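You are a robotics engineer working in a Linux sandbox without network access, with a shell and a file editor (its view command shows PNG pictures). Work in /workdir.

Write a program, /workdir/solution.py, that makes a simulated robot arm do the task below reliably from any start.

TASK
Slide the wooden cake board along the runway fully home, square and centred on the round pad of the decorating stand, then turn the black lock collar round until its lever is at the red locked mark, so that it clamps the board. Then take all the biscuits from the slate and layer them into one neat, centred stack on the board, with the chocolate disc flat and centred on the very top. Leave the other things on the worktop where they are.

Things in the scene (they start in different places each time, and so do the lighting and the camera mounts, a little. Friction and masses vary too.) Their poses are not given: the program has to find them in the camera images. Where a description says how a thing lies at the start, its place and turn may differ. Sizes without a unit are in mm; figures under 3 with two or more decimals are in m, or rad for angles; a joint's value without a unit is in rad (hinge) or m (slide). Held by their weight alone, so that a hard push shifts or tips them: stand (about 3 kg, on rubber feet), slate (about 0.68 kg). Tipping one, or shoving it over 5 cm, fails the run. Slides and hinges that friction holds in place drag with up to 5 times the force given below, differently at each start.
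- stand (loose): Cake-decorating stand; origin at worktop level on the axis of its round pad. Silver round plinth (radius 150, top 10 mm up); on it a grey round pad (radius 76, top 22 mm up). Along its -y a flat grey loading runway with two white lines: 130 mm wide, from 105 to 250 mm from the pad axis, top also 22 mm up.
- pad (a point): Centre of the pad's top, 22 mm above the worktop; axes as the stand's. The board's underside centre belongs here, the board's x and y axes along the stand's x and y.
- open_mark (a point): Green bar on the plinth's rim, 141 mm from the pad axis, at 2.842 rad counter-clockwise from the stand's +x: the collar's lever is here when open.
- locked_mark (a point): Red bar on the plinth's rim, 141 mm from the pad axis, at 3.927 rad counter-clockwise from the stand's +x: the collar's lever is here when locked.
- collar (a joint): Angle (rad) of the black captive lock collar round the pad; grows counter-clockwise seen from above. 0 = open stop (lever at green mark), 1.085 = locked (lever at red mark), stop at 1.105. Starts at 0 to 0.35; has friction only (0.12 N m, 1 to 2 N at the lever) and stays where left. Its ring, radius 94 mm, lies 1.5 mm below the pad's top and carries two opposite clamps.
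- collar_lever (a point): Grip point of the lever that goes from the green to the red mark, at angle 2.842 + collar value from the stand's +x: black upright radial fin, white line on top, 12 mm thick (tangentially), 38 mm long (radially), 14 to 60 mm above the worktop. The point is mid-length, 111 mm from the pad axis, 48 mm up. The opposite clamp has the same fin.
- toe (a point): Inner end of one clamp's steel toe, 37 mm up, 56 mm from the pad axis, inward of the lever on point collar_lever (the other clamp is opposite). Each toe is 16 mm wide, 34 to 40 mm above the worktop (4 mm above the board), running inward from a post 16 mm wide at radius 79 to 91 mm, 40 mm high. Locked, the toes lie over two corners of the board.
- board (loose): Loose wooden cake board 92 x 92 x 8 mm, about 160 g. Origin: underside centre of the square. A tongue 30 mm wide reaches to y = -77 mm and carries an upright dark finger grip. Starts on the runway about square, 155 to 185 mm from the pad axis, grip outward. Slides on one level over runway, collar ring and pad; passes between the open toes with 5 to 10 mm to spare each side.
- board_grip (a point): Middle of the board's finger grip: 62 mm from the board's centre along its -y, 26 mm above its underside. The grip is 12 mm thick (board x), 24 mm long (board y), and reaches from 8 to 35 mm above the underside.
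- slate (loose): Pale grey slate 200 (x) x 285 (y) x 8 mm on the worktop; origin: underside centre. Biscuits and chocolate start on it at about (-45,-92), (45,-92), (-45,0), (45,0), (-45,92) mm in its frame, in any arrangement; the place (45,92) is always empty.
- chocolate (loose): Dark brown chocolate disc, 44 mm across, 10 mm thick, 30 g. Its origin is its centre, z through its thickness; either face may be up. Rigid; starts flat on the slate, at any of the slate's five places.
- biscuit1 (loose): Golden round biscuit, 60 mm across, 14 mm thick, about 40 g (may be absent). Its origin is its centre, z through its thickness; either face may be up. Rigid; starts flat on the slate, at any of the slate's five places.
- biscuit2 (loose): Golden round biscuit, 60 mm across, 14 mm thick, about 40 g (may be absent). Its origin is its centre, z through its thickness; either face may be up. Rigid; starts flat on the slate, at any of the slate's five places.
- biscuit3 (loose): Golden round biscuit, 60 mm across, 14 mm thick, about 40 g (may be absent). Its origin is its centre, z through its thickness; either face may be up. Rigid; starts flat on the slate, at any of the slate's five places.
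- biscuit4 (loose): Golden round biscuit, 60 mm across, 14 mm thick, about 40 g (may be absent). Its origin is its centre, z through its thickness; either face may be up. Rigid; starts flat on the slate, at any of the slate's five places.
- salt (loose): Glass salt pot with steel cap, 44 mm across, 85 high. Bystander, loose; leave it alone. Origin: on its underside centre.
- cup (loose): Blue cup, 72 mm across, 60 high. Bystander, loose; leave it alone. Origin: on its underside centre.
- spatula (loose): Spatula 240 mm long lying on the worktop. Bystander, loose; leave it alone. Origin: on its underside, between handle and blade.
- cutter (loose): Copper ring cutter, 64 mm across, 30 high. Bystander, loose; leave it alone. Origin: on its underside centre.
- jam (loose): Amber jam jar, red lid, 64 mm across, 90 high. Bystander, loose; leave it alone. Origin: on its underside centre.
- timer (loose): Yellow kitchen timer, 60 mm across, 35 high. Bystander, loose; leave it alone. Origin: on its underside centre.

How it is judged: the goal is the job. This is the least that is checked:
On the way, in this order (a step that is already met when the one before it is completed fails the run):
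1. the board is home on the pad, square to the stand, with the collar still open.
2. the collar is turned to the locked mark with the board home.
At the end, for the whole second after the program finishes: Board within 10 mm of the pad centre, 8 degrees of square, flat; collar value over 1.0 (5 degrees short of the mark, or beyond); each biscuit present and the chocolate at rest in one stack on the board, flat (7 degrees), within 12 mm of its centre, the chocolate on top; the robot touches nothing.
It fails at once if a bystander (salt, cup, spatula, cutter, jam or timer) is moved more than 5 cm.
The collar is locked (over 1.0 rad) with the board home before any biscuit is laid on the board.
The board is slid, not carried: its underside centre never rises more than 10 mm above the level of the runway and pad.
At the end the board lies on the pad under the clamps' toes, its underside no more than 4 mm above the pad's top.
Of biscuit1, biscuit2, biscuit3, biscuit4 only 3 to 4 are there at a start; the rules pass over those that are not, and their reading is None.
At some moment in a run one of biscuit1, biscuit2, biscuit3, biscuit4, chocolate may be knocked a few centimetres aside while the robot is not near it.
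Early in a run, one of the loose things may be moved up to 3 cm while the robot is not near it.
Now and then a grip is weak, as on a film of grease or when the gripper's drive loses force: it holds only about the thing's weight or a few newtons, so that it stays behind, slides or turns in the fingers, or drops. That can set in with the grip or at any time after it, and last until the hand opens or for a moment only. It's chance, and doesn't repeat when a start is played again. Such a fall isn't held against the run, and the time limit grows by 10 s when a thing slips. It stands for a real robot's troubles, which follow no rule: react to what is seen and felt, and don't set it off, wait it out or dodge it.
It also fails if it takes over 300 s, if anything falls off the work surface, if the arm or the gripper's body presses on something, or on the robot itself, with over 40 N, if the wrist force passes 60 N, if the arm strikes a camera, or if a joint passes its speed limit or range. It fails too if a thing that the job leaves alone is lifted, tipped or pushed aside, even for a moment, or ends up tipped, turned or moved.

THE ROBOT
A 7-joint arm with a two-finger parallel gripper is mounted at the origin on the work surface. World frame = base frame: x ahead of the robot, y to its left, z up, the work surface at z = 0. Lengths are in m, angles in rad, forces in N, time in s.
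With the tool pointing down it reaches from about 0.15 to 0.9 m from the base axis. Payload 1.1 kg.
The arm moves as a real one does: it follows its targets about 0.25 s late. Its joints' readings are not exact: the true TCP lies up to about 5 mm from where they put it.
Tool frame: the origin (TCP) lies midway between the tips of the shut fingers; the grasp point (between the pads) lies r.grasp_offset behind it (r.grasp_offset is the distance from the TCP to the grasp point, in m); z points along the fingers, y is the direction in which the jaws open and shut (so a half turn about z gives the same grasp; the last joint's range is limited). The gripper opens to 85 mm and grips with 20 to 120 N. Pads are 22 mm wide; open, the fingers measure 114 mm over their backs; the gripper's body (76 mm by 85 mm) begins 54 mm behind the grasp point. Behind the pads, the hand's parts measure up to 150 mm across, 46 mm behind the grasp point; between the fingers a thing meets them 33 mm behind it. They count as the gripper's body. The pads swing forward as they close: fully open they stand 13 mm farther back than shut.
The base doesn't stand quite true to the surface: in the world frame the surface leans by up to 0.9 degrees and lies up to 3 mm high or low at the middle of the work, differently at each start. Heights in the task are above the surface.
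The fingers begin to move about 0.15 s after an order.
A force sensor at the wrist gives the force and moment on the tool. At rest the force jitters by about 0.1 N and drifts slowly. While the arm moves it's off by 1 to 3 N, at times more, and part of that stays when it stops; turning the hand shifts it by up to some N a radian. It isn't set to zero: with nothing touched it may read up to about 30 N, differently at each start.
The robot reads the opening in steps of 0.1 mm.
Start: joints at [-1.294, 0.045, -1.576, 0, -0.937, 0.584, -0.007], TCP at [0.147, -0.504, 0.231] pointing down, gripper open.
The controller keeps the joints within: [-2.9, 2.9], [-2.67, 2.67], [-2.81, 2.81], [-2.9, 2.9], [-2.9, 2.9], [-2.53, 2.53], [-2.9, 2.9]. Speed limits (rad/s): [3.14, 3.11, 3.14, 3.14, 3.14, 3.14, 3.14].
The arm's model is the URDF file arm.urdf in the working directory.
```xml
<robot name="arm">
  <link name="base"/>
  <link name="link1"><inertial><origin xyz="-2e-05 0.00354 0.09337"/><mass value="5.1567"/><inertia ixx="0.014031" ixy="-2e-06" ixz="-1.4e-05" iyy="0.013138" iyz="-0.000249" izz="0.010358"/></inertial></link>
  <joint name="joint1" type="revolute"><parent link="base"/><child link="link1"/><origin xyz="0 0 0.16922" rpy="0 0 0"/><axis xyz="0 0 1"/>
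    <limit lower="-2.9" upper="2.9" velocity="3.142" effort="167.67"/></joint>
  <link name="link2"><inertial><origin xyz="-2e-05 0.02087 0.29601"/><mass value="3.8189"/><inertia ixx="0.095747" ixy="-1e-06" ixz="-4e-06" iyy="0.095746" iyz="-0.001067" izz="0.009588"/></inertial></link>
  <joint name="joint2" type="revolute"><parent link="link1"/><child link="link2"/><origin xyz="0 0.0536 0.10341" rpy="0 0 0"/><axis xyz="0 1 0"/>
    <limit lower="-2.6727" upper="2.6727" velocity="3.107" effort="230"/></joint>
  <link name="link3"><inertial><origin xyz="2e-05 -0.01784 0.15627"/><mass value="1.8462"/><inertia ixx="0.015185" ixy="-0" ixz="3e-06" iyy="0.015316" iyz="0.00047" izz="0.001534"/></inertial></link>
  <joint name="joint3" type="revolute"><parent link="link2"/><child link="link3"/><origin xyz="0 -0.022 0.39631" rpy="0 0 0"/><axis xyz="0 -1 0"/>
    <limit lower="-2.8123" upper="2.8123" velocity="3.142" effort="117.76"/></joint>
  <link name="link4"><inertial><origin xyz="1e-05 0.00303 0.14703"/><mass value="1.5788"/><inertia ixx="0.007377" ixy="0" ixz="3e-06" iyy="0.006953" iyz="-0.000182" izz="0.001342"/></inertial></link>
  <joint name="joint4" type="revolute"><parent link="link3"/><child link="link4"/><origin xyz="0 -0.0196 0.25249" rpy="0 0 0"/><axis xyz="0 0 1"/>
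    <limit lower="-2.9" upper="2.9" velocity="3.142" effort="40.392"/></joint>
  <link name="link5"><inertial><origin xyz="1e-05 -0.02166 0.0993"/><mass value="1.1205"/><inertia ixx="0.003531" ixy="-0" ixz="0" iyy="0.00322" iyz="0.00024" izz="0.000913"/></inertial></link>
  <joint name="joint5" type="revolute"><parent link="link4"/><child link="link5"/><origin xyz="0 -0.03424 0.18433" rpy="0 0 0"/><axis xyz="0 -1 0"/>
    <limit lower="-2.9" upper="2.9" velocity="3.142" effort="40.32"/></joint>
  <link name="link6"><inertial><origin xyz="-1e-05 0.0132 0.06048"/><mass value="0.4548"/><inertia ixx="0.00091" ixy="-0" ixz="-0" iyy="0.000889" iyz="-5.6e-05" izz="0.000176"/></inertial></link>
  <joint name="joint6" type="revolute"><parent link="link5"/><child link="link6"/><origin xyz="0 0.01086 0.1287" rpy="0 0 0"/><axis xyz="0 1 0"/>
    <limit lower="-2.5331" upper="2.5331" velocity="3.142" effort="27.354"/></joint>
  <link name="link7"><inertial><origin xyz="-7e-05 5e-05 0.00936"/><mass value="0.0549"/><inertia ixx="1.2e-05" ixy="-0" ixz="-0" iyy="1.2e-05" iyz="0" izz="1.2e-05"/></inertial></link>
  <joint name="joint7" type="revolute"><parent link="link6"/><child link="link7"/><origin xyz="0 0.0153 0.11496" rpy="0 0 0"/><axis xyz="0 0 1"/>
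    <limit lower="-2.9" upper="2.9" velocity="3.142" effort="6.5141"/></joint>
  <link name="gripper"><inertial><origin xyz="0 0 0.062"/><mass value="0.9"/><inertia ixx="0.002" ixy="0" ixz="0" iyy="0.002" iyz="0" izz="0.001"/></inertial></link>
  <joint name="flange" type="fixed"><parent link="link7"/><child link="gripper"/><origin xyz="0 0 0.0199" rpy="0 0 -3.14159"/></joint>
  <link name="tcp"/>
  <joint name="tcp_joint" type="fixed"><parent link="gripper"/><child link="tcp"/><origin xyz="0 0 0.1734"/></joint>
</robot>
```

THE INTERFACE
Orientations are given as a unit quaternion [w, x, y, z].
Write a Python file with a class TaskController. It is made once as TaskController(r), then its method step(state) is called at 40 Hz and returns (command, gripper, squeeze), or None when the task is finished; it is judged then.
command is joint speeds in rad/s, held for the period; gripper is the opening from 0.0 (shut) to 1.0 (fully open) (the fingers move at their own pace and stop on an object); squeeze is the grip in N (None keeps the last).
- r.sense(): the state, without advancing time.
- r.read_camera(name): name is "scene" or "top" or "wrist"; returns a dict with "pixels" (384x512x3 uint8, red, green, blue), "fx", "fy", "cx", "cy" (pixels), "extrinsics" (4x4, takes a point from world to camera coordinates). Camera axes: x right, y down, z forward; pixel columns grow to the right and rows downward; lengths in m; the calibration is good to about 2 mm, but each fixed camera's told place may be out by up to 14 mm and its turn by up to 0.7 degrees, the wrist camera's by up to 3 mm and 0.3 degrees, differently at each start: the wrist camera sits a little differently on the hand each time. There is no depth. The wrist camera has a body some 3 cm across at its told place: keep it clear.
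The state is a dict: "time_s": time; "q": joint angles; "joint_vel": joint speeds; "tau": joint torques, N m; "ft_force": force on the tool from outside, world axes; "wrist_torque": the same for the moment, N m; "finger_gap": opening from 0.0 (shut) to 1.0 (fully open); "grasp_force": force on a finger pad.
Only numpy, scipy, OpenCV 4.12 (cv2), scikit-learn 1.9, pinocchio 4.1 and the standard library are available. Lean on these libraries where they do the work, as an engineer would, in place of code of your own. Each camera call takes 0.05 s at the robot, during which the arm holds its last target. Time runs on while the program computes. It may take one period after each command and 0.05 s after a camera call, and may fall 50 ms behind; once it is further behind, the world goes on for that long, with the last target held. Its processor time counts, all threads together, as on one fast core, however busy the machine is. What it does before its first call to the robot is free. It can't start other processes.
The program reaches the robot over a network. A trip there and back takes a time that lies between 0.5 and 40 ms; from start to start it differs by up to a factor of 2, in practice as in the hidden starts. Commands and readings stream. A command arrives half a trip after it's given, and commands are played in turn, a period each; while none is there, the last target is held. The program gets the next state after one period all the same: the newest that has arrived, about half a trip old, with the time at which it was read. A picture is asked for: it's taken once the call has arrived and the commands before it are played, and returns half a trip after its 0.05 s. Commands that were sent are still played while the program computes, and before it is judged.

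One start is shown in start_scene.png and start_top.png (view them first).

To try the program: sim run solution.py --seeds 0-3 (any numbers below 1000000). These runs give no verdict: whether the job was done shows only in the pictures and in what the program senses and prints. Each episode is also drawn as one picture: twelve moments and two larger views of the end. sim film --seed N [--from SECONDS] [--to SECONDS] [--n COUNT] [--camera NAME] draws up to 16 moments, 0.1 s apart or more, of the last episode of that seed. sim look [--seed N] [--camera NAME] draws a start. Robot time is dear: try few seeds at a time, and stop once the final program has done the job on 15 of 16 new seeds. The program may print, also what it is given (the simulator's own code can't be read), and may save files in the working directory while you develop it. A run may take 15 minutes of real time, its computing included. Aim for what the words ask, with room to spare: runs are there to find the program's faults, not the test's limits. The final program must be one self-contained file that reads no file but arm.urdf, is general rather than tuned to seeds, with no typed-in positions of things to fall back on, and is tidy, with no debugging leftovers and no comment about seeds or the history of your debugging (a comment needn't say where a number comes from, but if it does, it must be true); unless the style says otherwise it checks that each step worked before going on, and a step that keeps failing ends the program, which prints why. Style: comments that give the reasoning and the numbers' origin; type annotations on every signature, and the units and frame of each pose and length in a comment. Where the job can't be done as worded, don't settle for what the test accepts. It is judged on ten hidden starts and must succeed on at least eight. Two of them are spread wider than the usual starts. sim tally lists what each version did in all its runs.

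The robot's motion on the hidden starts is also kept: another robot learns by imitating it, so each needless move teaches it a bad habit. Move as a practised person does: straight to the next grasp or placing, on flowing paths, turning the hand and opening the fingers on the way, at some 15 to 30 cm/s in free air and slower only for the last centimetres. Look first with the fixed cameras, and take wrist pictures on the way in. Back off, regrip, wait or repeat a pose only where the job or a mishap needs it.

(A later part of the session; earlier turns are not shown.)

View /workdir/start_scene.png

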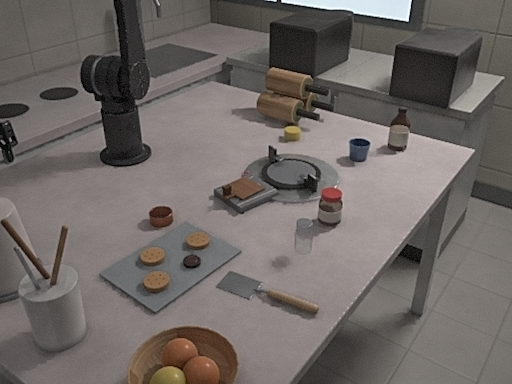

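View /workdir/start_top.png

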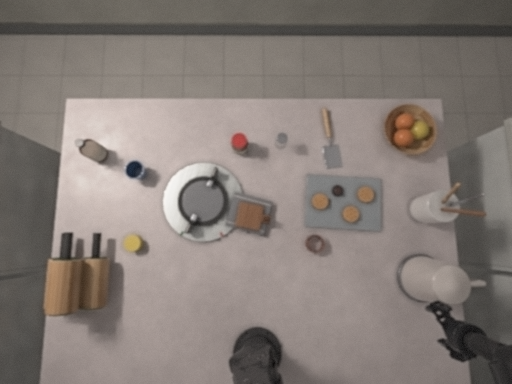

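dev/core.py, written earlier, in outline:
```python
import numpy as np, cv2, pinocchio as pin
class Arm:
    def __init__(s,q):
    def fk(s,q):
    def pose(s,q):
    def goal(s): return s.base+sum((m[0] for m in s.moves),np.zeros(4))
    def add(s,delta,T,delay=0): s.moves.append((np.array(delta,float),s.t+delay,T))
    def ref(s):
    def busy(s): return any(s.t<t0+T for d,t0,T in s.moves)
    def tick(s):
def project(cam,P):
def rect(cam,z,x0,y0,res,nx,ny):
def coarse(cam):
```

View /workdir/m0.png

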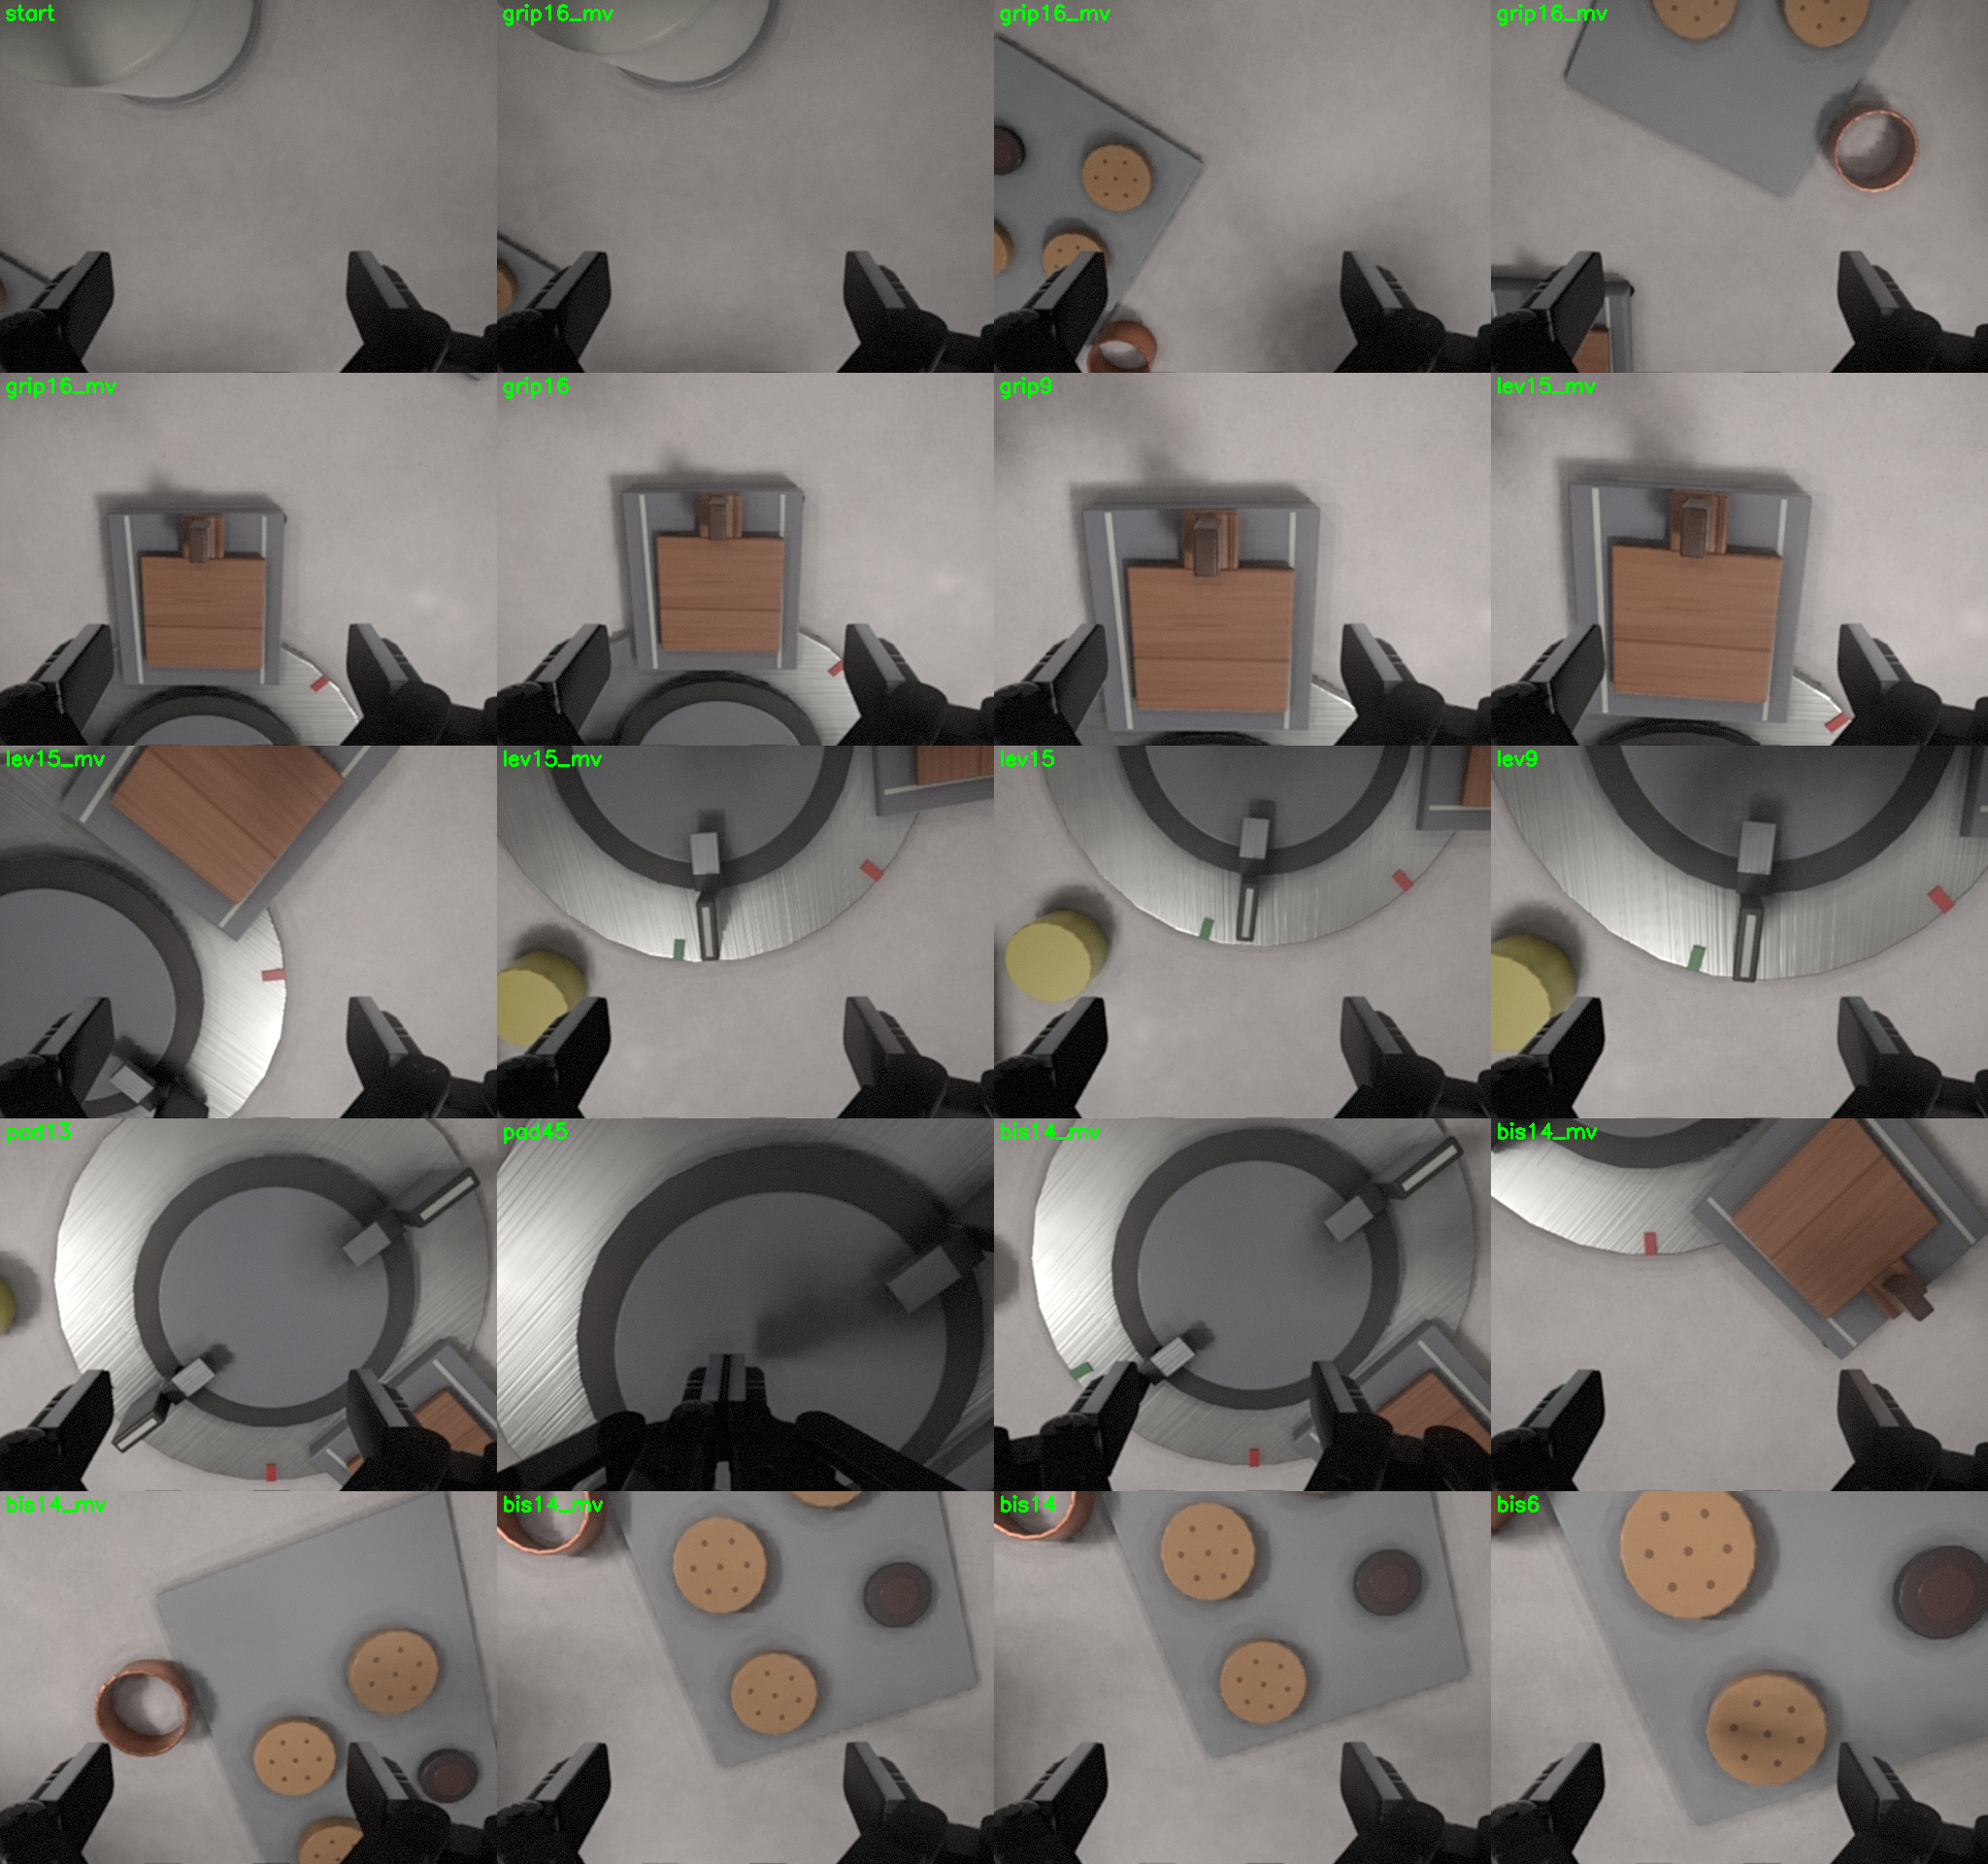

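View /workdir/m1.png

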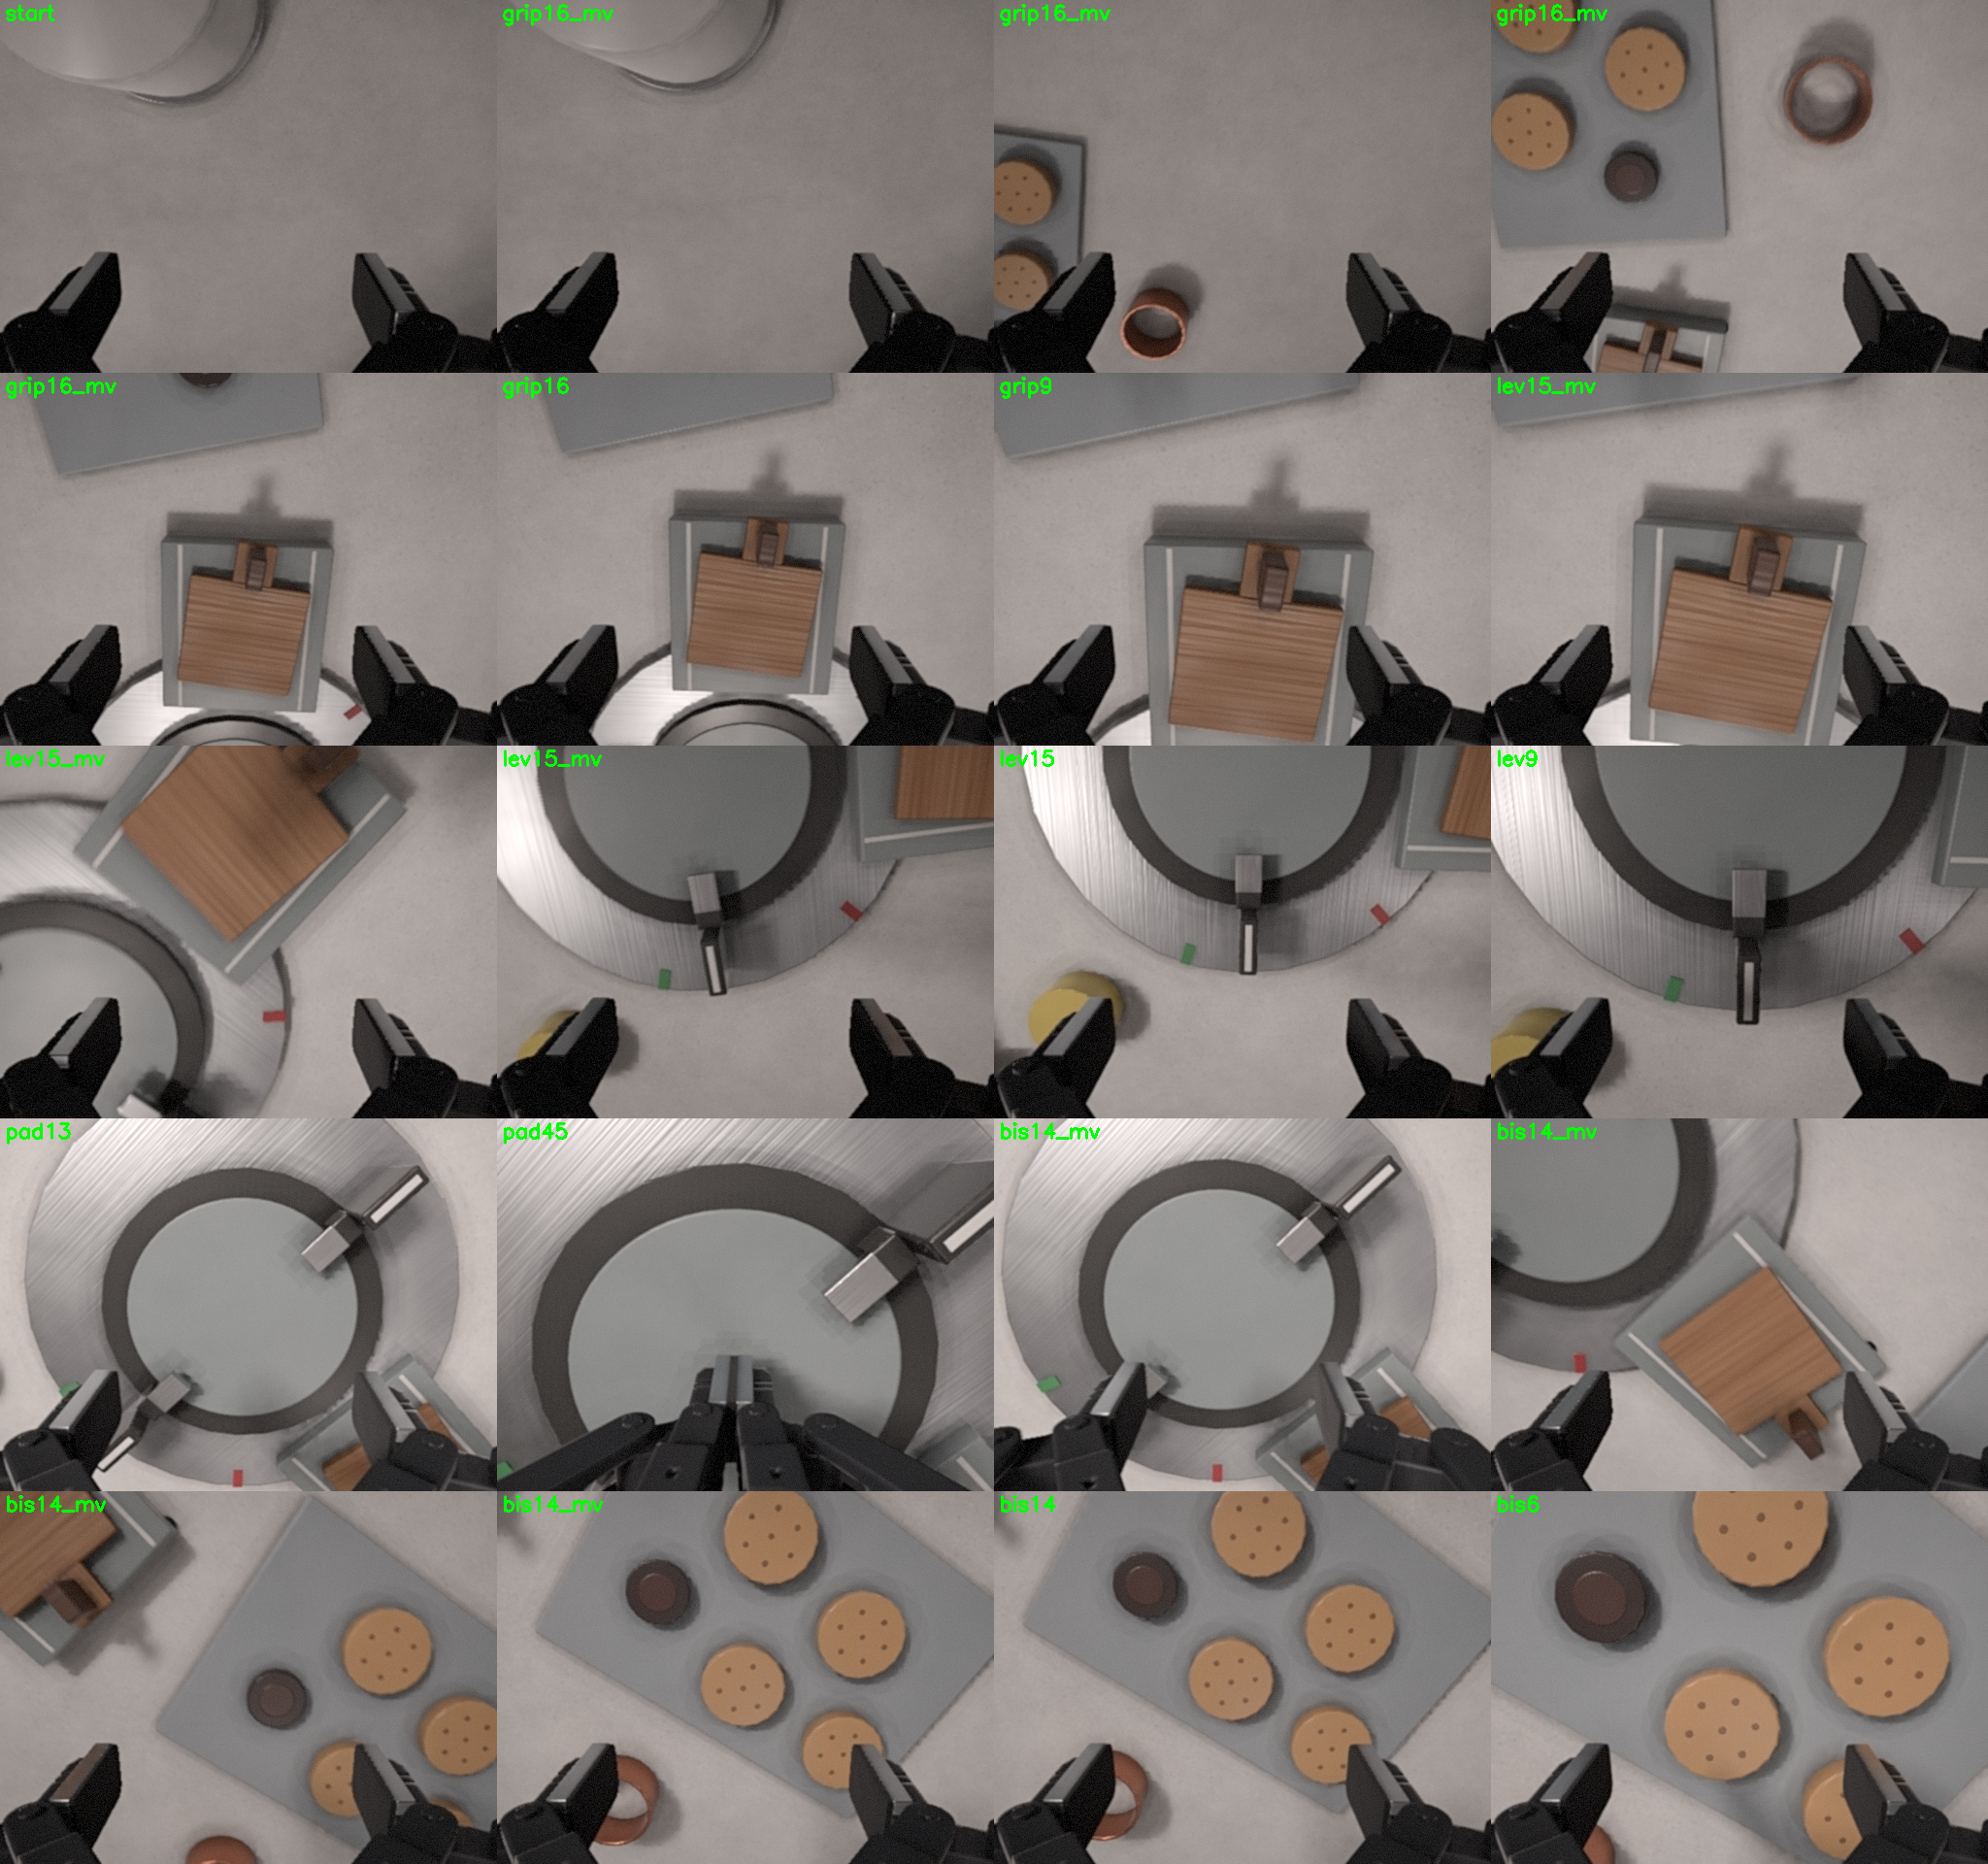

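```bash
cd /workdir; cat > dev/v2.py <<'E'
import sys;sys.path.insert(0,'dev')
from core import *
import pickle,glob
out=[]
for n,f in enumerate(sorted(glob.glob('data/p1_*'))):
    log,pics=pickle.load(open(f,'rb'))
    P={t:c for t,nm,c,*_ in pics if nm=='wrist'}
    z=lambda im,s: cv2.resize(im[...,::-1],None,fx=s,fy=s,interpolation=cv2.INTER_CUBIC)
    a=P['bis6']['pixels']; f=a.astype(np.float32)
    w=np.clip((f[...,0]-f[...,2])/(f[...,0]+f[...,2]+10)*500+60,0,255).astype(np.uint8)
    st=(255*(P['start']['pixels']/255.)**.6).astype(np.uint8)
    out.append(np.hstack([z(a[:320],1.9),z(np.dstack([w]*3)[:320],1.9)]))
    out.append(z(np.hstack([st[245:345,60:160],st[245:345,330:430]]),4.865)[:400])
W=max(o.shape[1] for o in out)
out=[np.pad(o,((0,0),(0,W-o.shape[1]),(0,0))) for o in out]
cv2.imwrite('m.png',np.vstack([out[0],out[2],np.hstack([out[1][:,:W//2],out[3][:,:W-W//2]])]))
E
python3 dev/v2.py
```

View /workdir/m.png

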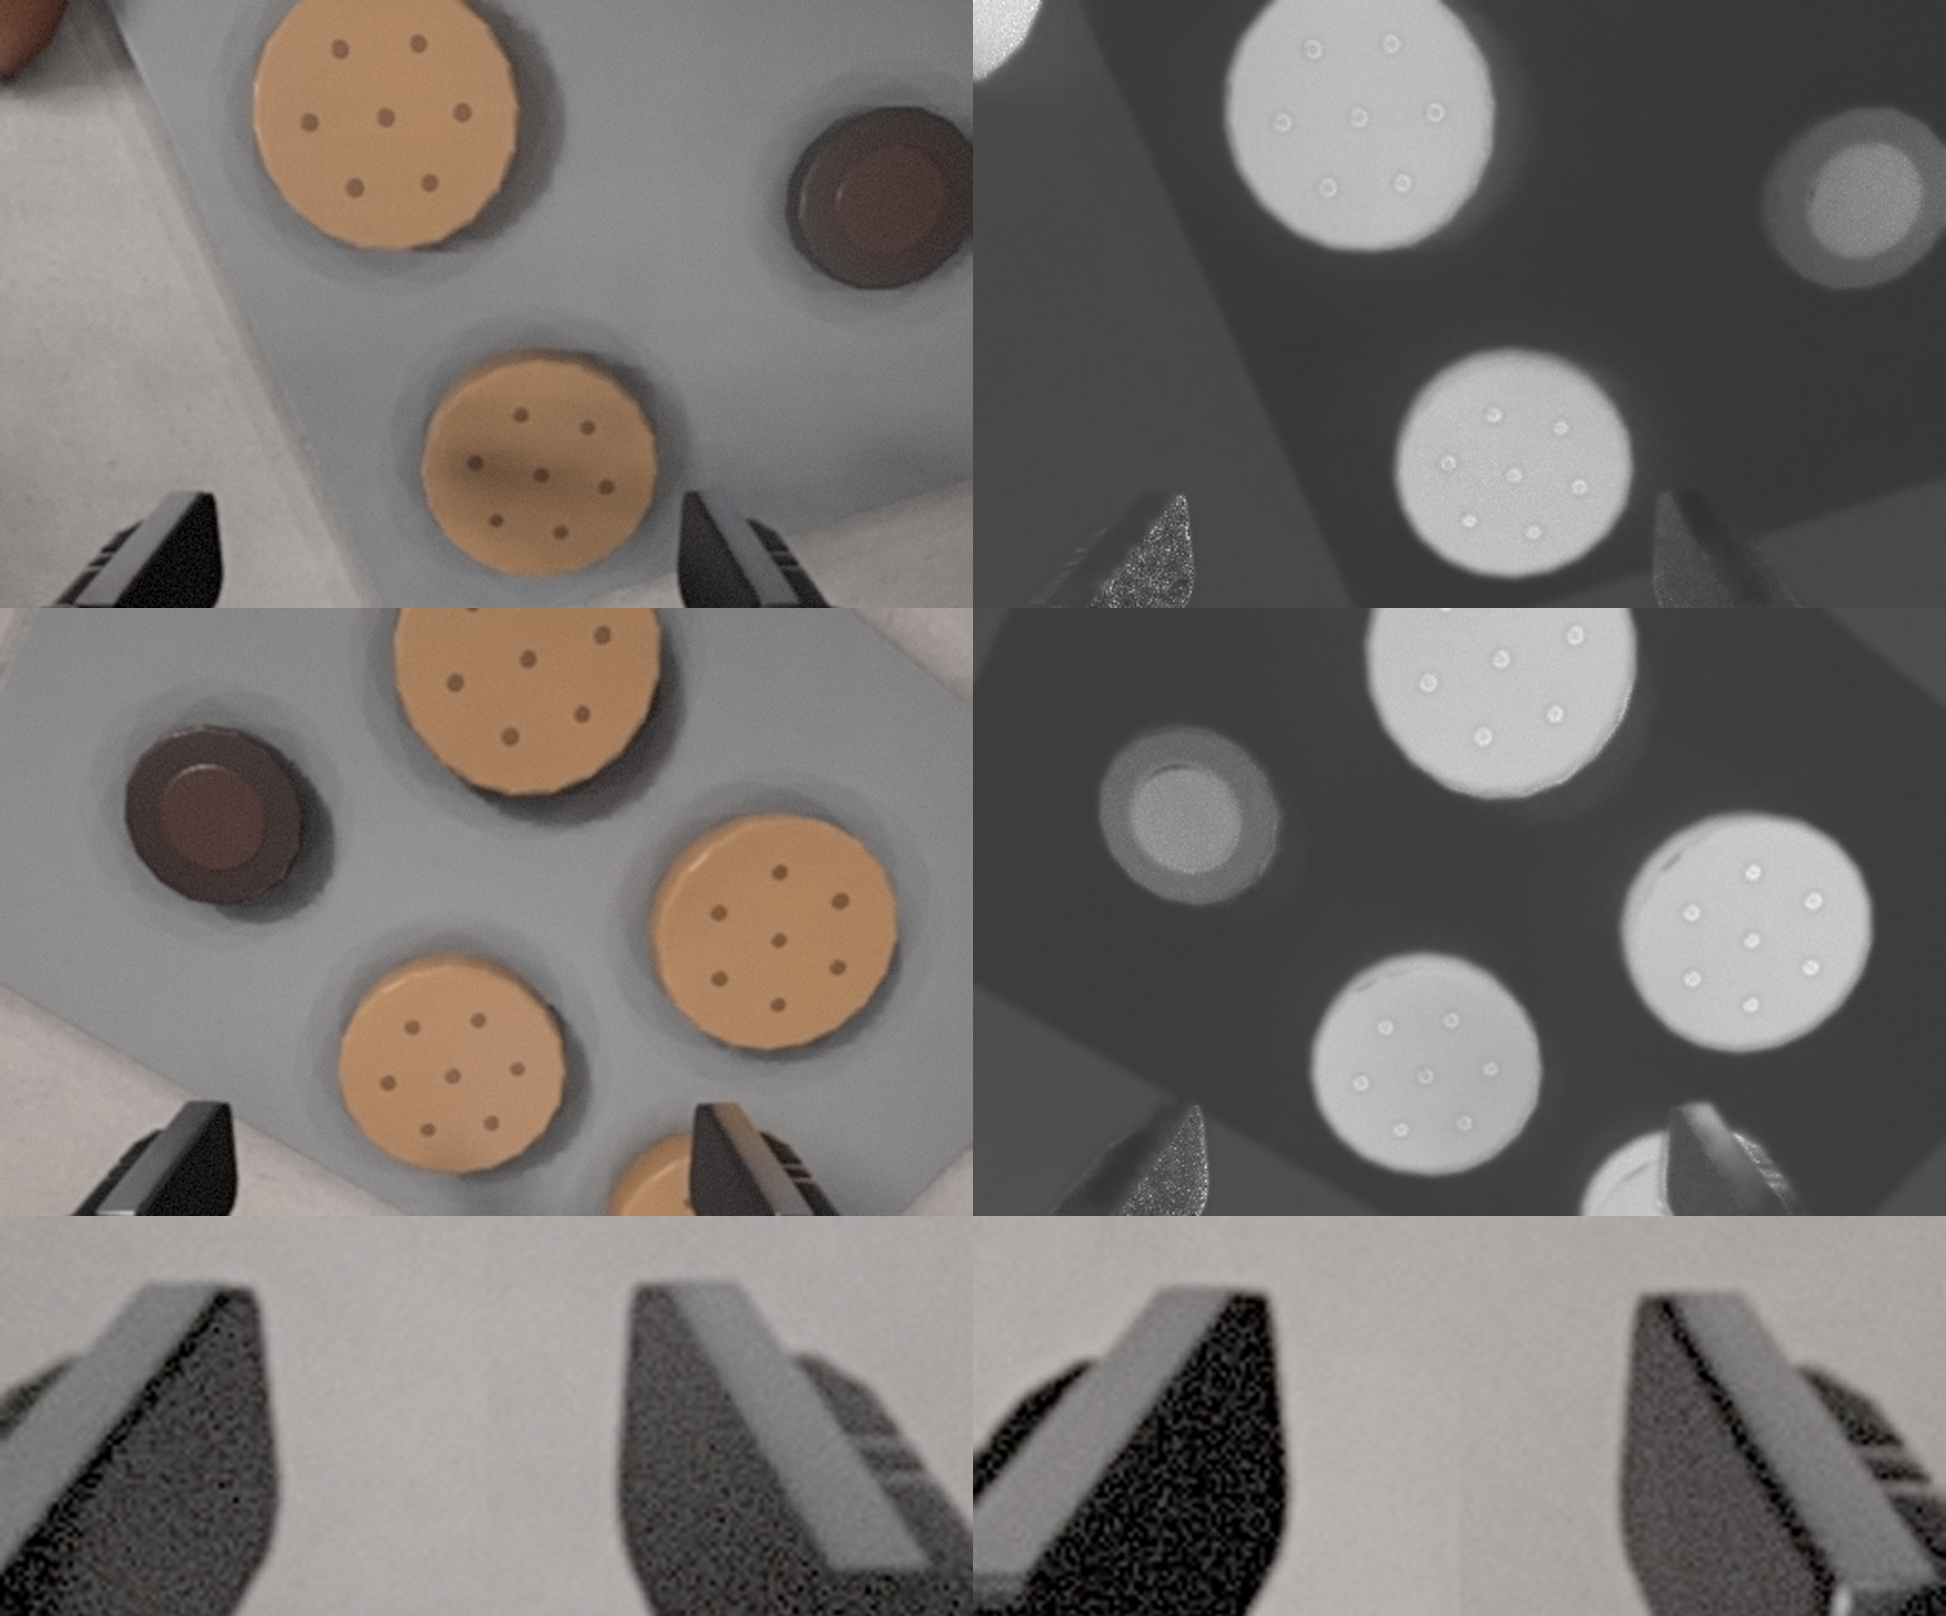

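```bash
cd /workdir; mkdir -p data/w data/t; time (for s in $(seq 100 139); do f=$(sim look --seed $s --camera wrist | awk '{print $2}'); mv $f data/w/$s.png; done);  for s in $(seq 100 129); do f=$(sim look --seed $s --camera top | awk '{print $2}'); mv $f data/t/$s.png; done
python3 - <<'E'
import pickle,glob,cv2,numpy as np
for f in sorted(glob.glob('data/p1_*')):
    log,pics=pickle.load(open(f,'rb'))
    for t,n,c,*_ in pics[:3]: print(n,c['fx'],c['fy'],c['cx'],c['cy'],np.linalg.inv(c['extrinsics'])[:3,3])
im=[cv2.imread(f'data/t/{s}.png')[70:310,60:460] for s in range(100,130)]
cv2.imwrite('m.png',np.vstack([np.hstack(im[i:i+5]) for i in range(0,30,5)]))
E
```

View /workdir/m.png

```text
wrist 407.4109606952592 407.4109606952592 254.8805385620374 185.68159870661597 [ 0.16318186 -0.57501074  0.3729938 ]
scene 522.1486671407195 522.1486671407195 258.0972150489451 187.90992162598707 [ 1.2728433  -1.06441885  0.77366862]
top 316.5340439058043 316.5340439058043 258.15162923945104 189.4888048242461 [0.37342366 0.00530357 1.20764147]
wrist 407.4109606952592 407.4109606952592 254.8805385620374 185.68159870661597 [ 0.16319147 -0.57500541  0.37299381]
scene 522.1486671407195 522.1486671407195 258.0972150489451 187.90992162598707 [ 1.27056049 -1.03804377  0.79372223]
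top 316.5340439058043 316.5340439058043 258.15162923945104 189.4888048242461 [0.3734935  0.00425617 1.22029212]

real	1m13.800s
user	0m1.123s
sys	0m0.290s
```

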